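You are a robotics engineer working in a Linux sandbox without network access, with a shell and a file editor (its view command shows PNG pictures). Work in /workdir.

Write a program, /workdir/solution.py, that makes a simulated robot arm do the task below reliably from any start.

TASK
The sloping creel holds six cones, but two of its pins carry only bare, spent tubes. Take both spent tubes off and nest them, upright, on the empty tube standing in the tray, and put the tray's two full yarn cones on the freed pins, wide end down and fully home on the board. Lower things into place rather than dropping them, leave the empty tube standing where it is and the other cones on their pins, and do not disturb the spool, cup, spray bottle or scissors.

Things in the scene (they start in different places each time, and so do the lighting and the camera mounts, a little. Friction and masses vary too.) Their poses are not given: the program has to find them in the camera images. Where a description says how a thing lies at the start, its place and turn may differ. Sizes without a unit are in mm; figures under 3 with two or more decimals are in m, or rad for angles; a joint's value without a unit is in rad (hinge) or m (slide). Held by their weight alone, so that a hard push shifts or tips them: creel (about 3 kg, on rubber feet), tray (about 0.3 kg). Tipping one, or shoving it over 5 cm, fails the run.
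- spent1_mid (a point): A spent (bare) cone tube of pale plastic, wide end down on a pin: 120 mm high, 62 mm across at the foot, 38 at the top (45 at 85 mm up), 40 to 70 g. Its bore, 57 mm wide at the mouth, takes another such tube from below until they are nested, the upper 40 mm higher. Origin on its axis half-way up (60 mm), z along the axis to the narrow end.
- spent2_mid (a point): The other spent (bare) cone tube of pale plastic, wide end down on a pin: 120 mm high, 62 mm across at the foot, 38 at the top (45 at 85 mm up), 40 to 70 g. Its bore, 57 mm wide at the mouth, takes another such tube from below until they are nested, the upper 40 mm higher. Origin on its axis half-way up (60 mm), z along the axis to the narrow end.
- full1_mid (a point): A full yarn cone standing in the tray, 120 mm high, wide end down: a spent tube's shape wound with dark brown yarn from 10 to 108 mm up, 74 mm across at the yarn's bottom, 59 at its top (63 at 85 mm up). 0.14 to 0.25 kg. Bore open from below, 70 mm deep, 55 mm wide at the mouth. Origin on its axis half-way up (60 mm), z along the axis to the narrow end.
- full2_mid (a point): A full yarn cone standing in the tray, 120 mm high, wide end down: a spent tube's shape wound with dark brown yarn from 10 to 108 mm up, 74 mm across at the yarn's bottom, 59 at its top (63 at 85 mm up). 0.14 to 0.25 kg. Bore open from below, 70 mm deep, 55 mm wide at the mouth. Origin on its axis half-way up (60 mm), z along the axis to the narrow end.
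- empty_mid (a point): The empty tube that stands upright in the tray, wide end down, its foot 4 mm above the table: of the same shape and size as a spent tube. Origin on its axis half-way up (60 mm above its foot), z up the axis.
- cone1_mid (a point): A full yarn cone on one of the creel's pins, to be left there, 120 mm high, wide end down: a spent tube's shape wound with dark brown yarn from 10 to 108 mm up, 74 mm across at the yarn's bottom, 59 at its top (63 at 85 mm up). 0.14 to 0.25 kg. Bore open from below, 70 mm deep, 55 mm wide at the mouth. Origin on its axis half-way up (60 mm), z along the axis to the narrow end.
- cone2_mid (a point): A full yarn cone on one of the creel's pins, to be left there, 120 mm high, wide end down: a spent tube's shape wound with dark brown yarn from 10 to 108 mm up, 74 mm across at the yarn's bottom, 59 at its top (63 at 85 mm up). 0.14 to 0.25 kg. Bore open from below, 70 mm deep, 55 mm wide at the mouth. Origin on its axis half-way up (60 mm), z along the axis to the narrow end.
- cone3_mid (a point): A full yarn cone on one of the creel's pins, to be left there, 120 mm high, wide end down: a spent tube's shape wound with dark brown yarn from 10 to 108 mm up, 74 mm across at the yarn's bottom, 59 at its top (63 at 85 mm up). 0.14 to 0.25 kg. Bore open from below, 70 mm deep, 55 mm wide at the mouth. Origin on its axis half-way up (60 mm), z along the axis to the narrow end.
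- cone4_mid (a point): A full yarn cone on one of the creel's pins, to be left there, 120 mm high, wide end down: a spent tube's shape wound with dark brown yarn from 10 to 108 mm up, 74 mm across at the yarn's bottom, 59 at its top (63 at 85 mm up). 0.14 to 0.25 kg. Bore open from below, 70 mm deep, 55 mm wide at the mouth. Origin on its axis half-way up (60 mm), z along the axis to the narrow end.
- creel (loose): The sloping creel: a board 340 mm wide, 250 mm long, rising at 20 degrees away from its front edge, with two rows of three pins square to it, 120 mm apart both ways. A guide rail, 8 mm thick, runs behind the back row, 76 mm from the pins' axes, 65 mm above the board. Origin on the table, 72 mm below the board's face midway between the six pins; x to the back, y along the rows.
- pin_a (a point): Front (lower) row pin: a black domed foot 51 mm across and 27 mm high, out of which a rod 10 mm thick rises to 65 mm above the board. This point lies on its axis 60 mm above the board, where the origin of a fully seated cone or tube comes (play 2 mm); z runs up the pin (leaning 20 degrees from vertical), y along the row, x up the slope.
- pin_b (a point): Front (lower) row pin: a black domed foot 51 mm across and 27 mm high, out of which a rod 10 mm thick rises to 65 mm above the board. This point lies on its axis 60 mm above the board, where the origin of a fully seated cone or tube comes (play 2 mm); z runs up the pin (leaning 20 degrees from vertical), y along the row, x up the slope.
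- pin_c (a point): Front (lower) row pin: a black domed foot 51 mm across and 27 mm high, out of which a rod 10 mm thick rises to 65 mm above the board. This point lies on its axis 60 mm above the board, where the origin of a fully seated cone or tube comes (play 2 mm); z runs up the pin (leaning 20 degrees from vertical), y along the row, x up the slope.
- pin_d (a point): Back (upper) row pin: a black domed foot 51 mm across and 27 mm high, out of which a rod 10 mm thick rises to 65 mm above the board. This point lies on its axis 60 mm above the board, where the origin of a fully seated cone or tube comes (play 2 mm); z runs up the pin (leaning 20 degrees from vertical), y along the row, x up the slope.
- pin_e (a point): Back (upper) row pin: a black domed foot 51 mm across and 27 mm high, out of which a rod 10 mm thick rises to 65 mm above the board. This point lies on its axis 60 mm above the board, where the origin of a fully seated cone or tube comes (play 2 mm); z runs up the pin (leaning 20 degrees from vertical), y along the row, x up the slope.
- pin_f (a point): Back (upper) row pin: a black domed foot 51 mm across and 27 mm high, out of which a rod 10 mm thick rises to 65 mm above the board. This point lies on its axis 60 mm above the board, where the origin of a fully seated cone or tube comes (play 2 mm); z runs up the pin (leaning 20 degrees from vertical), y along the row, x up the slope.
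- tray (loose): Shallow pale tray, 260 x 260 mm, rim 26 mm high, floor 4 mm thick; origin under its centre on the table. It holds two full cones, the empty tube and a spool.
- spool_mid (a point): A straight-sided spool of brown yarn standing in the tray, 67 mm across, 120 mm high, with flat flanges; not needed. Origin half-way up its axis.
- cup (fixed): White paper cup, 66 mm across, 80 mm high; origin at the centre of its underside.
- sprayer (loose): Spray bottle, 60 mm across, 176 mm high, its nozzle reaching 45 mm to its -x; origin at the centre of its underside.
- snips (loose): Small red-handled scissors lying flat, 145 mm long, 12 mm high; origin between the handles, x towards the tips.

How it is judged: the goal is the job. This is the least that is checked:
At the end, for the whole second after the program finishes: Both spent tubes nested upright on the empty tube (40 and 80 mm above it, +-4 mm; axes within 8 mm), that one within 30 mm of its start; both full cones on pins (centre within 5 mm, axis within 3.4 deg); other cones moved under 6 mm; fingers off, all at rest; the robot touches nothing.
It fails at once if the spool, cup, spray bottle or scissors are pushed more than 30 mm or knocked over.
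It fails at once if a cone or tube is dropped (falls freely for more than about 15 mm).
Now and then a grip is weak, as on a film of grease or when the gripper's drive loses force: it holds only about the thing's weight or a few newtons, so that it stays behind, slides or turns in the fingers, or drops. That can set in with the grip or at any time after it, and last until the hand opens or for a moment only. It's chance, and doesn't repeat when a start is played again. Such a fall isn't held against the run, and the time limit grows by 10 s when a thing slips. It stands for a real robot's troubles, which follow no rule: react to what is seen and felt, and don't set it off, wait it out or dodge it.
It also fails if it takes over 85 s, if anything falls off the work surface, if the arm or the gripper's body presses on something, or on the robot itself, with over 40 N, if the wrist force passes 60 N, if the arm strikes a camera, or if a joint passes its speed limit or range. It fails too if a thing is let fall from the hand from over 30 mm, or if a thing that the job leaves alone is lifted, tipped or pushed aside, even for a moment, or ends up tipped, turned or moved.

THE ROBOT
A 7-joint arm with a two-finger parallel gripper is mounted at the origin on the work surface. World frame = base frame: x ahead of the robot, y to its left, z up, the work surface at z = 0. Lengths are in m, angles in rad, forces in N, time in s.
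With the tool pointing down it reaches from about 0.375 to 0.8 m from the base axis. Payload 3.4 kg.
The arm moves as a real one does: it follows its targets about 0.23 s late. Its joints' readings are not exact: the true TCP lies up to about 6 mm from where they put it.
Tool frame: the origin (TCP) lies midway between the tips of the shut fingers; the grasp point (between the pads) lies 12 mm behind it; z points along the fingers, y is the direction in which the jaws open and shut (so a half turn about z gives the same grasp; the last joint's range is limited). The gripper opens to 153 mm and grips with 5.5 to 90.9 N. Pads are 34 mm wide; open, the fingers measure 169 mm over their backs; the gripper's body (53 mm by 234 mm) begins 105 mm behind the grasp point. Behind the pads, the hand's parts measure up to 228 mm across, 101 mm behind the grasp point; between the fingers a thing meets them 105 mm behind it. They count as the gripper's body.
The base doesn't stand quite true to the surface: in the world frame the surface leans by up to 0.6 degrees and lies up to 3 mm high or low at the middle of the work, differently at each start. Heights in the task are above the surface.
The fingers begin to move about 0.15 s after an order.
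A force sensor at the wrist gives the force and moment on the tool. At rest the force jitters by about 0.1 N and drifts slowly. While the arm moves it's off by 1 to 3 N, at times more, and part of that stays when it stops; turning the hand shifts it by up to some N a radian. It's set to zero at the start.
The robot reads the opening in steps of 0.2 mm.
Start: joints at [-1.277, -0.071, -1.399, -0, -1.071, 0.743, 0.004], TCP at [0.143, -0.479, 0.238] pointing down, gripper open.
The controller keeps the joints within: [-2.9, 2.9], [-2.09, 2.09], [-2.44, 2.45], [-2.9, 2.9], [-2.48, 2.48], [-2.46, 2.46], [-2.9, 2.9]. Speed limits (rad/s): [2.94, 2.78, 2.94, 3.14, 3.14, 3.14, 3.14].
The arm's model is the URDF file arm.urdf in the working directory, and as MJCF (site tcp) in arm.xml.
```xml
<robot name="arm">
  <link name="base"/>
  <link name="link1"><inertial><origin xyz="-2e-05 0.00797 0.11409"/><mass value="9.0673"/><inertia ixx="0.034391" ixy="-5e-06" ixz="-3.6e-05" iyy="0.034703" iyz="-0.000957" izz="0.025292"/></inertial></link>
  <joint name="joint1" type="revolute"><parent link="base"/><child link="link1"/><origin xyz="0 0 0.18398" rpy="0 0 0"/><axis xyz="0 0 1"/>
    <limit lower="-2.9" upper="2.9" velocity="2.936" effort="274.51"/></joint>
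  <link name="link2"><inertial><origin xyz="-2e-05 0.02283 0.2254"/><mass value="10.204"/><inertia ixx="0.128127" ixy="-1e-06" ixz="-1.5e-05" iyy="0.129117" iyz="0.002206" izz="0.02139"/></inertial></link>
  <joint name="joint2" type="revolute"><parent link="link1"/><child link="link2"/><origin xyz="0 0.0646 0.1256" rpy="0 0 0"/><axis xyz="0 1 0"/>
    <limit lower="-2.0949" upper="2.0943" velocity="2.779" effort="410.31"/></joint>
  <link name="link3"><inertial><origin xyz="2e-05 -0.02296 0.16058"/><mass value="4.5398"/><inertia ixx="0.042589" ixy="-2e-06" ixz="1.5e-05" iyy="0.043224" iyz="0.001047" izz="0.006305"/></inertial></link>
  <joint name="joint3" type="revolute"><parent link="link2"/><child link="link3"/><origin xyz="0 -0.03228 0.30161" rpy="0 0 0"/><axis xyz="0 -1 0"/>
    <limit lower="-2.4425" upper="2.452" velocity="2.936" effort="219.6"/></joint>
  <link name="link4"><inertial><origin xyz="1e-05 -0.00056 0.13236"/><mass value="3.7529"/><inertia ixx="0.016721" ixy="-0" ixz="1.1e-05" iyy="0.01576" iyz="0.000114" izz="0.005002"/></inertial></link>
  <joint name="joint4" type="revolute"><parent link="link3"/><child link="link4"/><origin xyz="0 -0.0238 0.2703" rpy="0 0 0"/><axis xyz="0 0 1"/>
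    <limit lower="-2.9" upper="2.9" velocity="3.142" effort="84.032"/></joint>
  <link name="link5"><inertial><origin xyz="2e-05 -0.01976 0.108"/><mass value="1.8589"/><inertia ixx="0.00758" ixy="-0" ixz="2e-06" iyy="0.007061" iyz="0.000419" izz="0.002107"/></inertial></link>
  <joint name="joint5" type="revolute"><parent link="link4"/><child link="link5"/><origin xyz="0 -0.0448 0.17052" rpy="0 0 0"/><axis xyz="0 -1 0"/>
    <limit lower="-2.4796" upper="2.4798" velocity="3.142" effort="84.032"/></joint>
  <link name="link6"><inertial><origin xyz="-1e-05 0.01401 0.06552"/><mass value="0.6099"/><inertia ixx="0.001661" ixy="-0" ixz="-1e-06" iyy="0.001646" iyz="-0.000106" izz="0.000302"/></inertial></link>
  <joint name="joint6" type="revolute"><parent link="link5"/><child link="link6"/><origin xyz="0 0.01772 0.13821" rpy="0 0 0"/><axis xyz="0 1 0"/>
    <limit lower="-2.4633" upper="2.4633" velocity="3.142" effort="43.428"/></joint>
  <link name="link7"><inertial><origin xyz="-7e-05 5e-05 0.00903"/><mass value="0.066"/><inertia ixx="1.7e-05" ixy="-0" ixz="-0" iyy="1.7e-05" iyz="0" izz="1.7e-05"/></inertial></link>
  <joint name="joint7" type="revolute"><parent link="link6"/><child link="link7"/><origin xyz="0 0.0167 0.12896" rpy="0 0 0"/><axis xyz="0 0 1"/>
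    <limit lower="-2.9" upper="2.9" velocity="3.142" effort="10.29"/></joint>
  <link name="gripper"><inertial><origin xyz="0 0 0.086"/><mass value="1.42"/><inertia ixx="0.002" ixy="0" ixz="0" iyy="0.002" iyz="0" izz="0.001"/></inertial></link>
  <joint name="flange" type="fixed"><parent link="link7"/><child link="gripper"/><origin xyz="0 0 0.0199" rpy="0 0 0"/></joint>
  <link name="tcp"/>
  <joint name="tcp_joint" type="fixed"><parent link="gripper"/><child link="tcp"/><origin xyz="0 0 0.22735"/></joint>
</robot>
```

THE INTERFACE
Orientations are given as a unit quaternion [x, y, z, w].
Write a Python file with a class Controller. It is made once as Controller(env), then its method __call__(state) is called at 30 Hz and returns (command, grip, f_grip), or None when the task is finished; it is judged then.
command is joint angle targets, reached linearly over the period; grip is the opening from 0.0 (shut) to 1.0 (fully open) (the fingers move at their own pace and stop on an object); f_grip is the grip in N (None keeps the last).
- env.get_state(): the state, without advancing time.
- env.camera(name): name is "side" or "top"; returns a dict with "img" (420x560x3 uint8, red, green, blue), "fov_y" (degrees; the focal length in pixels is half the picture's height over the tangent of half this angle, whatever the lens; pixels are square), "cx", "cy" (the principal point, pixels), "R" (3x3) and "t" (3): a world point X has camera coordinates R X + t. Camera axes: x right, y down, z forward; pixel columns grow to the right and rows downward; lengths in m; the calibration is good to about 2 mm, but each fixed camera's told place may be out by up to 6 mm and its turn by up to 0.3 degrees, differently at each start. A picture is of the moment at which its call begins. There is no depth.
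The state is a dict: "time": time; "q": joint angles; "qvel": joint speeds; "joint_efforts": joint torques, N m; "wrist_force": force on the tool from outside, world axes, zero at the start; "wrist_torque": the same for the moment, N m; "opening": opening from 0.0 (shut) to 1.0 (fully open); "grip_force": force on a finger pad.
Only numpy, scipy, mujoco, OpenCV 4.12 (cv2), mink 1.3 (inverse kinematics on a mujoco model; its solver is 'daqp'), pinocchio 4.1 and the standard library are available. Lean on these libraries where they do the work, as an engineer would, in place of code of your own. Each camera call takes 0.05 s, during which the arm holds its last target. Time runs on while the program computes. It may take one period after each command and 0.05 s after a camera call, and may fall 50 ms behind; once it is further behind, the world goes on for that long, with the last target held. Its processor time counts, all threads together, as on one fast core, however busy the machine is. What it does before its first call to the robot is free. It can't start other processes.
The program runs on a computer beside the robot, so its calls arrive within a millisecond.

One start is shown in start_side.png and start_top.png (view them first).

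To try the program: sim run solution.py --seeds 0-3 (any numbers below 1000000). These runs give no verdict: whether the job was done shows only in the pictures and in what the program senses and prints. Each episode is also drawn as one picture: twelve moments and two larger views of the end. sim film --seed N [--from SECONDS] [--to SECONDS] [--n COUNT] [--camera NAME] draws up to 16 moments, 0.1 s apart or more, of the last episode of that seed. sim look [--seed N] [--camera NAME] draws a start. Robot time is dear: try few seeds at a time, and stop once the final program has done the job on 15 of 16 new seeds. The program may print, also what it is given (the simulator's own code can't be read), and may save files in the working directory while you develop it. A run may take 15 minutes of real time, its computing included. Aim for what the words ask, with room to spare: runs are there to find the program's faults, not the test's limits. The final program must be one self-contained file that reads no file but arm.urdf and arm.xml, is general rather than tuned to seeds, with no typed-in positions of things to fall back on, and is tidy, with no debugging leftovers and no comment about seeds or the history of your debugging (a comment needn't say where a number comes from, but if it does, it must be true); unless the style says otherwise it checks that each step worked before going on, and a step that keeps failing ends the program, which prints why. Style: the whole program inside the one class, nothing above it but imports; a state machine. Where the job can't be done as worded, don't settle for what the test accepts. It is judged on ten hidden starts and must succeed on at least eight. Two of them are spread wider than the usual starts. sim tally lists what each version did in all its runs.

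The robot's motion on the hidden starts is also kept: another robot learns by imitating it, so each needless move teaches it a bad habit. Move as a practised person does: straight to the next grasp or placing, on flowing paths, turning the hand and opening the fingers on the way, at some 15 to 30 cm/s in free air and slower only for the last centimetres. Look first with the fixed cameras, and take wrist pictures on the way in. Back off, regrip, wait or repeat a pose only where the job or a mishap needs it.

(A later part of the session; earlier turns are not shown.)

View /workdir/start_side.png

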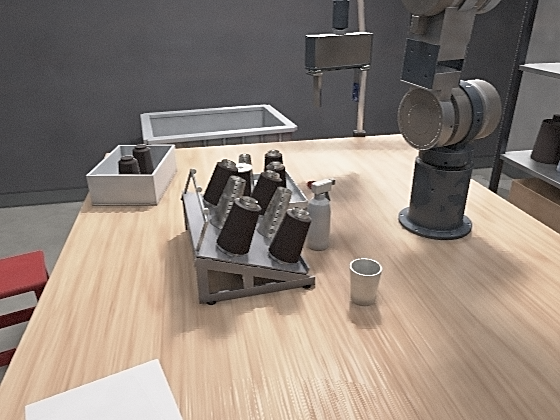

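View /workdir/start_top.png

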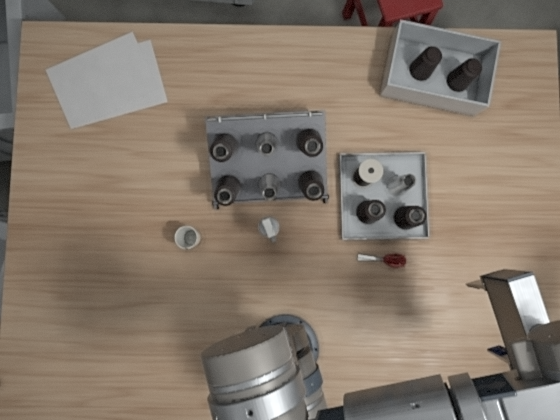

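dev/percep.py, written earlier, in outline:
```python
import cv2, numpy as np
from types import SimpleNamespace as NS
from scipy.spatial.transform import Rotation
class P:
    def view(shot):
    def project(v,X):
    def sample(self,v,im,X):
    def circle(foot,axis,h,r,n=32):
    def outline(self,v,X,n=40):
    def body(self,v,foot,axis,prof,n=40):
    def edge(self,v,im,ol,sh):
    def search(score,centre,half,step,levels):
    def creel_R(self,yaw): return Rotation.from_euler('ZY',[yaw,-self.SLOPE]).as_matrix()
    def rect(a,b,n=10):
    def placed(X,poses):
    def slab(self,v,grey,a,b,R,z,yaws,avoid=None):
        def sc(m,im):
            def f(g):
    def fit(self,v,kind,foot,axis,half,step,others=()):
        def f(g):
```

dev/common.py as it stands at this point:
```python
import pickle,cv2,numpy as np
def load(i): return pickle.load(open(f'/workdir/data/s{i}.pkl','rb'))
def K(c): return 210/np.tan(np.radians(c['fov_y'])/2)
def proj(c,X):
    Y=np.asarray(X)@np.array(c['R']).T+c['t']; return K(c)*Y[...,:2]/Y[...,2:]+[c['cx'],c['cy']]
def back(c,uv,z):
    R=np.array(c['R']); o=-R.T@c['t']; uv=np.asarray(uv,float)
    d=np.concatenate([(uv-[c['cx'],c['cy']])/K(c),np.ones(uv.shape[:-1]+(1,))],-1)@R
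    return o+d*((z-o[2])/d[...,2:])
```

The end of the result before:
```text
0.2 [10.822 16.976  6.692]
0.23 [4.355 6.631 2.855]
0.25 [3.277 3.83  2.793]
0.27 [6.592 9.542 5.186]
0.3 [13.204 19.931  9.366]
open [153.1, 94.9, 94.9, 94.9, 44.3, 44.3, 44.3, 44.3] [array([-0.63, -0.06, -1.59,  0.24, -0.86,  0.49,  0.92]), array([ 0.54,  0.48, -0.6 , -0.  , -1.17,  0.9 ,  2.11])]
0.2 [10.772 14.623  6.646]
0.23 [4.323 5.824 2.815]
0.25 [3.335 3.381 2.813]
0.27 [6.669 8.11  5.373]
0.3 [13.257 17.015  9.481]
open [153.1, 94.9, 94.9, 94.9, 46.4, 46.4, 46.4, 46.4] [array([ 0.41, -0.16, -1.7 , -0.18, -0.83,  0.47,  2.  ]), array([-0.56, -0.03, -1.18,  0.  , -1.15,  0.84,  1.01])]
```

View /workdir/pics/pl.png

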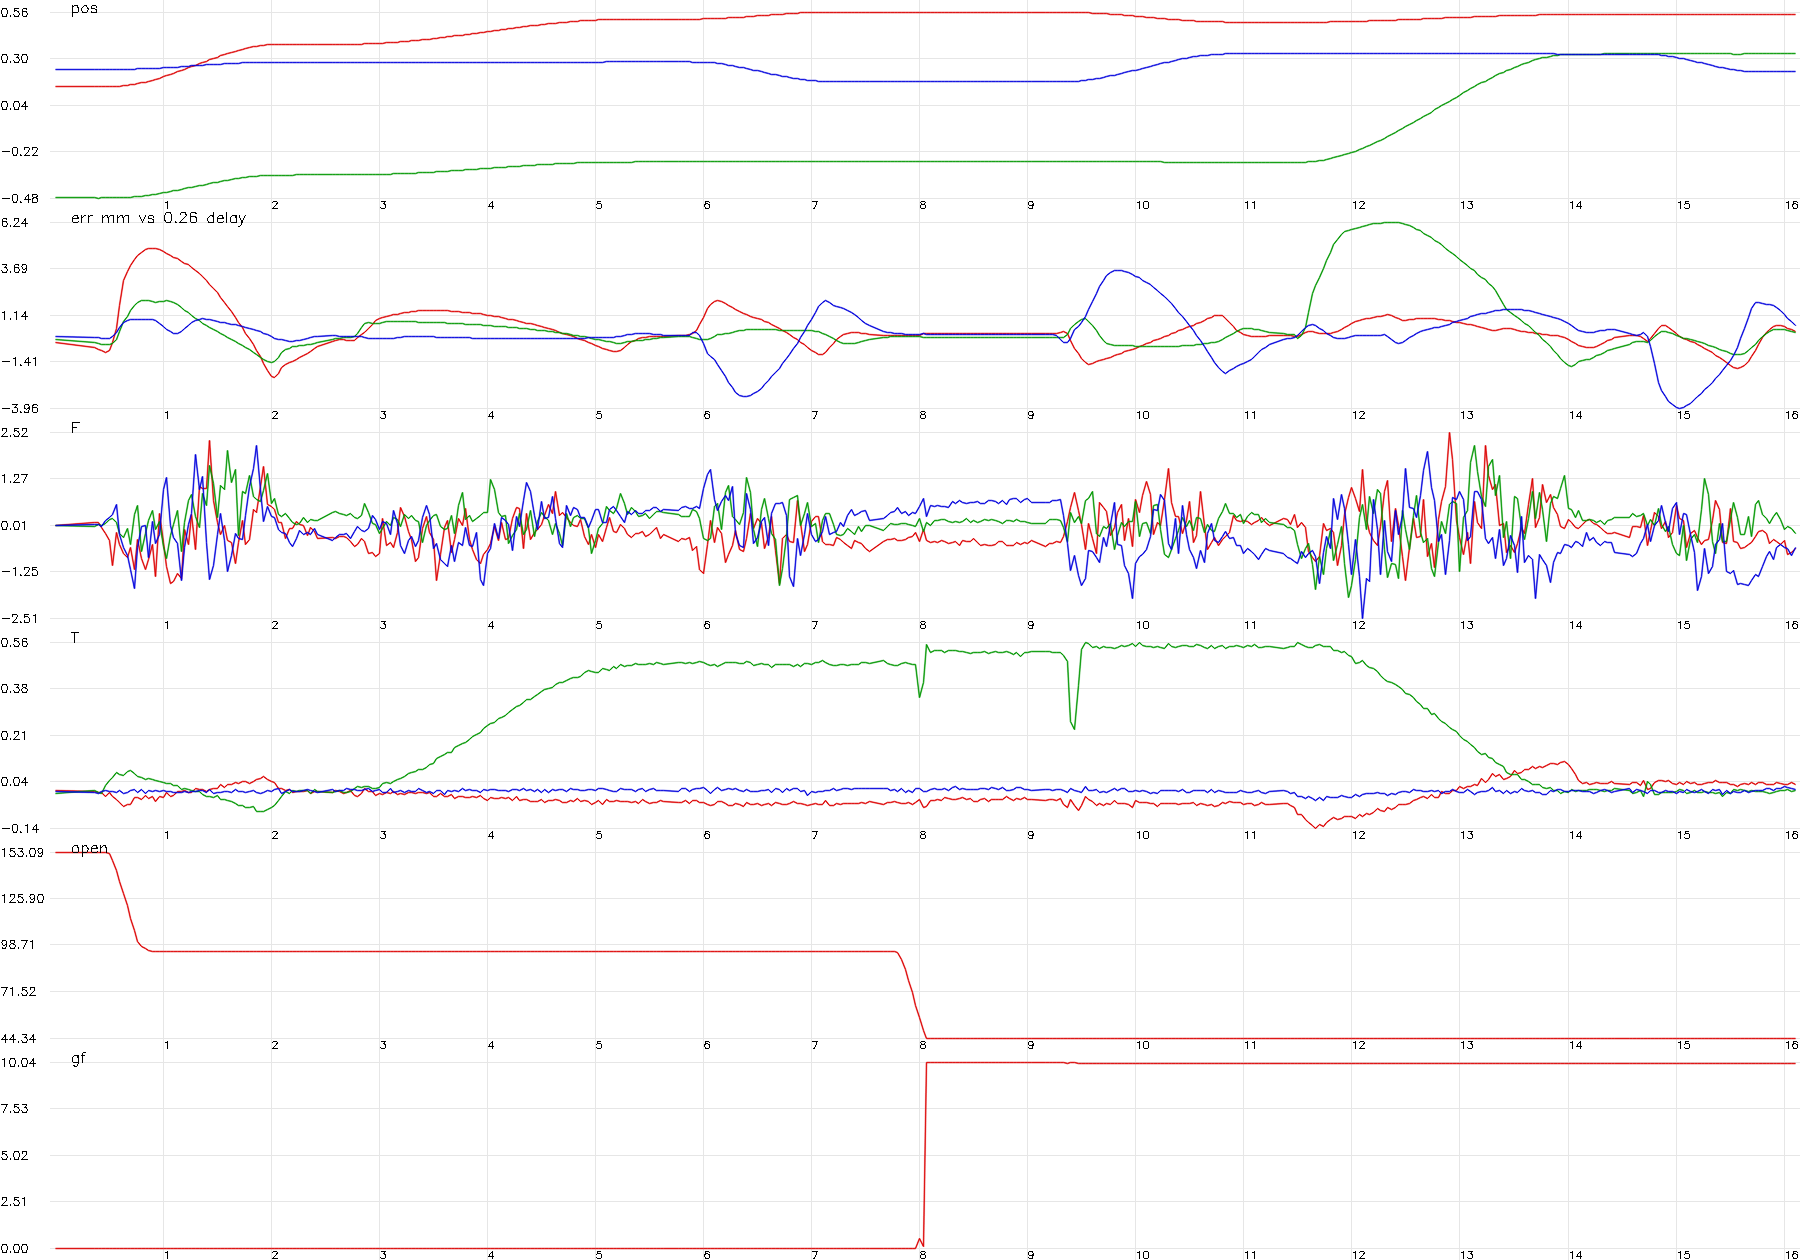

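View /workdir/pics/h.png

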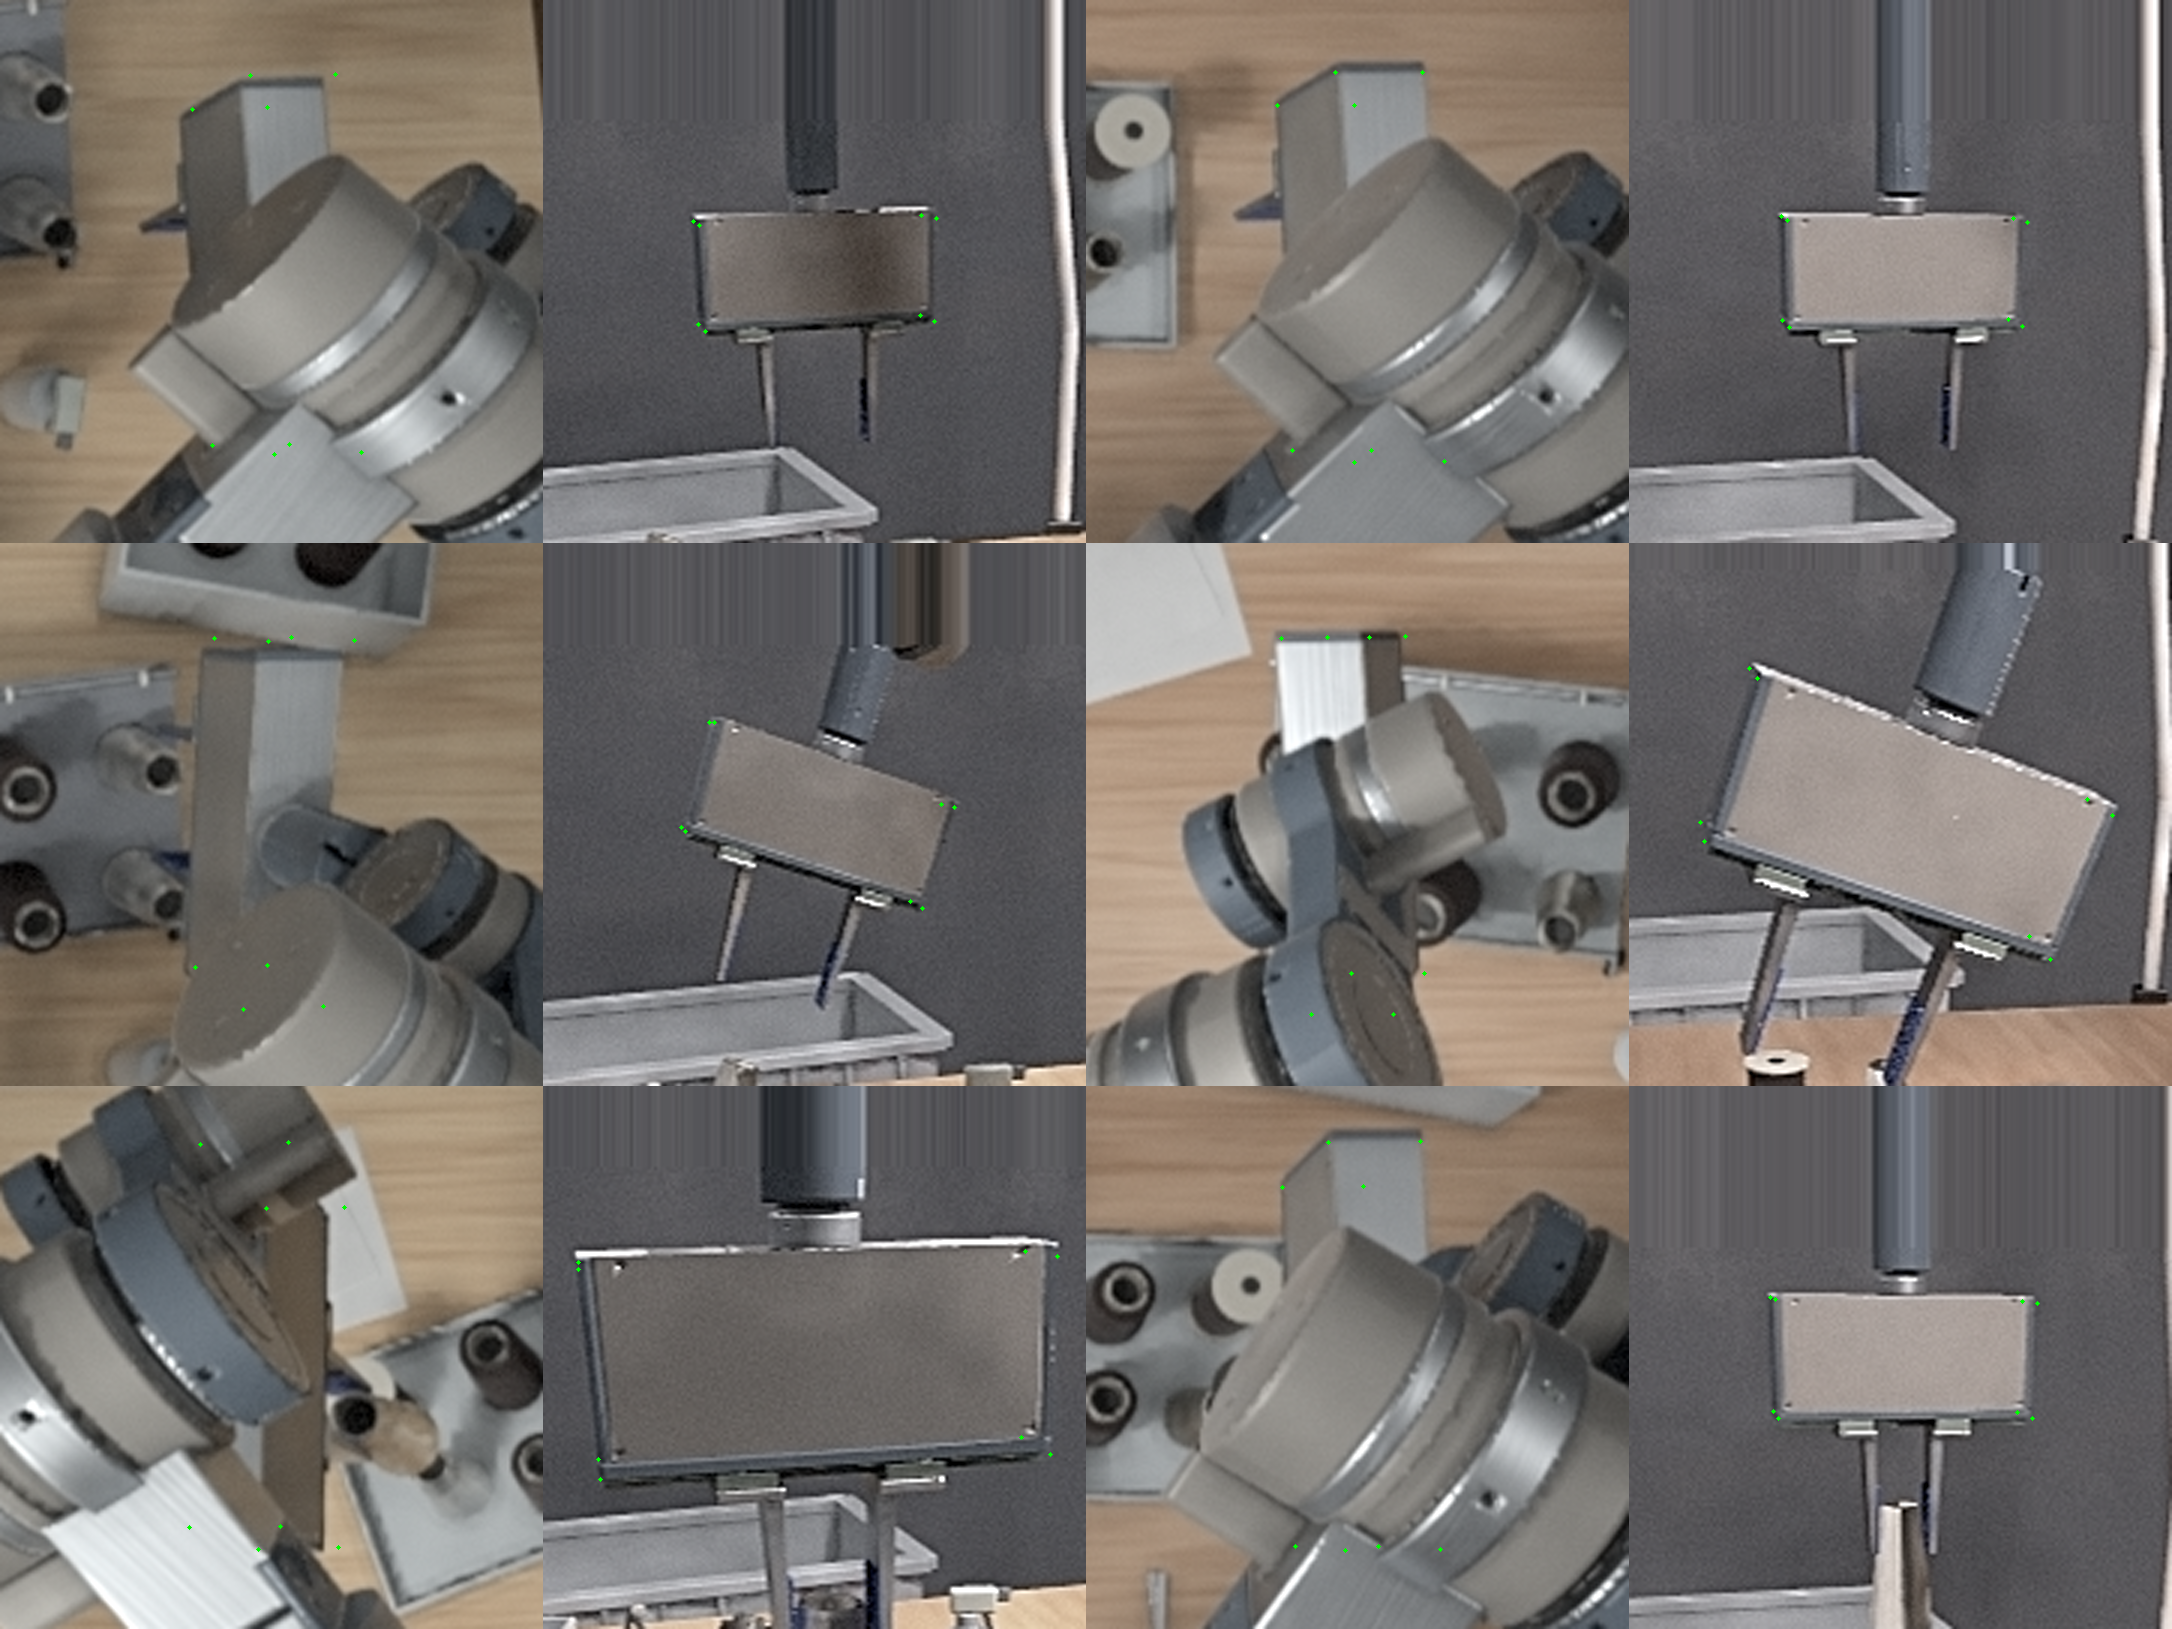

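```bash
cd /workdir/dev; cat > an2.py <<'E'
from percep import *
import pickle,glob,mujoco
from common import load
np.set_printoptions(precision=2,suppress=True,linewidth=200)
m=mujoco.MjModel.from_xml_path('../arm.xml'); d=mujoco.MjData(m); p=P()
def fk(q): d.qpos[:]=q; mujoco.mj_kinematics(m,d); return d.site_xpos[0].copy(),d.site_xmat[0].reshape(3,3).copy()
S=[]
for f in sorted(glob.glob('../data/probe*')):
    log,pics=pickle.load(open(f,'rb')); S+=[(s['q'],t,c) for s,t,c in pics[2:8:1]]
for i in (3,5,9,10,15,12): D=load(i); S.append((D['state']['q'],D['top'][0],D['side'][0]))
T=[];W=[]
for q,t,c in S:
    x,R=fk(q); v=p.view(c); sg=np.sign((v.eye-x)@R[:,0])
    Y,Z=np.meshgrid(np.arange(-140,141)*1e-3,np.arange(-240,-90)*1e-3)
    X=np.stack([sg*.0265+0*Y,Y,Z],-1)@R.T+x
    im=p.sample(v,v.img[:,:,::-1].copy(),X); w=p.sample(v,v.warm,X)
    T.append(np.hstack([im,cv2.cvtColor(np.clip(128+w*400,0,255).astype(np.uint8),cv2.COLOR_GRAY2BGR)]))
    if len(T) in(5,7,8,9):
        g=im.mean(2); print('cols',{k-140:int(a) for k,a in enumerate(g[40:100].mean(0)) if 100<abs(k-140)<128 and k%1==0}); print('rows',{k-240:int(a) for k,a in enumerate(g[:,50:80].mean(1)) if k<35 or 108<k<135})
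cv2.imwrite('../pics/h.png',np.vstack([np.hstack(T[r*3:r*3+3]) for r in range(6)]))
E
python3 an2.py
```

View /workdir/pics/h.png

```text
cols {-127: 85, -126: 85, -125: 86, -124: 86, -123: 86, -122: 86, -121: 86, -120: 86, -119: 86, -118: 89, -117: 92, -116: 92, -115: 88, -114: 78, -113: 67, -112: 73, -111: 99, -110: 126, -109: 137, -108: 126, -107: 119, -106: 118, -105: 119, -104: 119, -103: 119, -102: 119, -101: 119, 101: 97, 102: 97, 103: 98, 104: 98, 105: 98, 106: 98, 107: 99, 108: 95, 109: 82, 110: 73, 111: 86, 112: 104, 113: 99, 114: 77, 115: 60, 116: 54, 117: 63, 118: 79, 119: 85, 120: 84, 121: 82, 122: 81, 123: 82, 124: 82, 125: 82, 126: 81, 127: 81}
rows {-240: 84, -239: 84, -238: 85, -237: 84, -236: 84, -235: 84, -234: 83, -233: 83, -232: 83, -231: 83, -230: 84, -229: 83, -228: 79, -227: 72, -226: 62, -225: 76, -224: 176, -223: 255, -222: 248, -221: 145, -220: 96, -219: 106, -218: 113, -217: 116, -216: 118, -215: 118, -214: 118, -213: 118, -212: 118, -211: 118, -210: 119, -209: 119, -208: 118, -207: 119, -206: 118, -131: 104, -130: 104, -129: 103, -128: 103, -127: 108, -126: 125, -125: 122, -124: 86, -123: 74, -122: 80, -121: 85, -120: 86, -119: 72, -118: 50, -117: 44, -116: 30, -115: 27, -114: 42, -113: 71, -112: 87, -111: 85, -110: 81, -109: 80, -108: 81, -107: 81, -106: 80}
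cols {-127: 87, -126: 87, -125: 86, -124: 86, -123: 85, -122: 83, -121: 82, -120: 86, -119: 95, -118: 105, -117: 113, -116: 113, -115: 110, -114: 114, -113: 127, -112: 144, -111: 159, -110: 165, -109: 164, -108: 162, -107: 160, -106: 160, -105: 159, -104: 159, -103: 158, -102: 158, -101: 158, 101: 151, 102: 151, 103: 151, 104: 151, 105: 151, 106: 148, 107: 139, 108: 127, 109: 117, 110: 113, 111: 116, 112: 117, 113: 111, 114: 97, 115: 80, 116: 70, 117: 71, 118: 74, 119: 77, 120: 81, 121: 87, 122: 91, 123: 91, 124: 90, 125: 89, 126: 90, 127: 90}
rows {-240: 89, -239: 88, -238: 88, -237: 89, -236: 90, -235: 90, -234: 89, -233: 89, -232: 89, -231: 90, -230: 88, -229: 87, -228: 83, -227: 77, -226: 72, -225: 87, -224: 141, -223: 195, -222: 211, -221: 206, -220: 184, -219: 163, -218: 159, -217: 161, -216: 162, -215: 163, -214: 162, -213: 162, -212: 162, -211: 161, -210: 161, -209: 162, -208: 163, -207: 163, -206: 162, -131: 150, -130: 151, -129: 151, -128: 152, -127: 154, -126: 161, -125: 168, -124: 151, -123: 116, -122: 101, -121: 103, -120: 105, -119: 98, -118: 74, -117: 73, -116: 120, -115: 146, -114: 134, -113: 126, -112: 128, -111: 129, -110: 131, -109: 147, -108: 182, -107: 206, -106: 174}
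cols {-127: 152, -126: 153, -125: 154, -124: 156, -123: 159, -122: 159, -121: 153, -120: 141, -119: 123, -118: 104, -117: 94, -116: 96, -115: 108, -114: 127, -113: 146, -112: 159, -111: 162, -110: 160, -109: 157, -108: 156, -107: 156, -106: 156, -105: 155, -104: 155, -103: 155, -102: 155, -101: 155, 101: 147, 102: 148, 103: 148, 104: 147, 105: 143, 106: 134, 107: 123, 108: 114, 109: 110, 110: 111, 111: 111, 112: 104, 113: 92, 114: 79, 115: 72, 116: 70, 117: 73, 118: 89, 119: 113, 120: 135, 121: 146, 122: 145, 123: 142, 124: 140, 125: 138, 126: 137, 127: 136}
rows {-240: 85, -239: 85, -238: 85, -237: 84, -236: 83, -235: 80, -234: 76, -233: 76, -232: 85, -231: 117, -230: 148, -229: 146, -228: 136, -227: 133, -226: 131, -225: 126, -224: 124, -223: 127, -222: 153, -221: 195, -220: 198, -219: 171, -218: 161, -217: 162, -216: 162, -215: 162, -214: 162, -213: 162, -212: 163, -211: 163, -210: 162, -209: 161, -208: 161, -207: 162, -206: 162, -131: 150, -130: 150, -129: 150, -128: 151, -127: 155, -126: 163, -125: 163, -124: 141, -123: 112, -122: 97, -121: 96, -120: 97, -119: 91, -118: 84, -117: 101, -116: 130, -115: 136, -114: 133, -113: 133, -112: 133, -111: 138, -110: 157, -109: 192, -108: 222, -107: 212, -106: 164}
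cols {-127: 151, -126: 152, -125: 154, -124: 156, -123: 158, -122: 159, -121: 155, -120: 143, -119: 124, -118: 105, -117: 93, -116: 95, -115: 107, -114: 125, -113: 144, -112: 157, -111: 161, -110: 160, -109: 158, -108: 157, -107: 156, -106: 155, -105: 155, -104: 155, -103: 155, -102: 155, -101: 155, 101: 147, 102: 147, 103: 147, 104: 147, 105: 143, 106: 135, 107: 123, 108: 114, 109: 111, 110: 111, 111: 110, 112: 104, 113: 92, 114: 80, 115: 73, 116: 72, 117: 74, 118: 88, 119: 112, 120: 134, 121: 146, 122: 146, 123: 143, 124: 140, 125: 138, 126: 137, 127: 136}
rows {-240: 84, -239: 85, -238: 85, -237: 83, -236: 80, -235: 76, -234: 74, -233: 85, -232: 127, -231: 162, -230: 148, -229: 132, -228: 131, -227: 131, -226: 129, -225: 127, -224: 125, -223: 133, -222: 154, -221: 176, -220: 181, -219: 171, -218: 164, -217: 163, -216: 162, -215: 162, -214: 162, -213: 162, -212: 162, -211: 162, -210: 161, -209: 162, -208: 162, -207: 162, -206: 161, -131: 148, -130: 149, -129: 150, -128: 152, -127: 156, -126: 164, -125: 164, -124: 142, -123: 113, -122: 102, -121: 105, -120: 107, -119: 100, -118: 78, -117: 48, -116: 33, -115: 55, -114: 112, -113: 168, -112: 184, -111: 171, -110: 158, -109: 155, -108: 155, -107: 149, -106: 139}
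```

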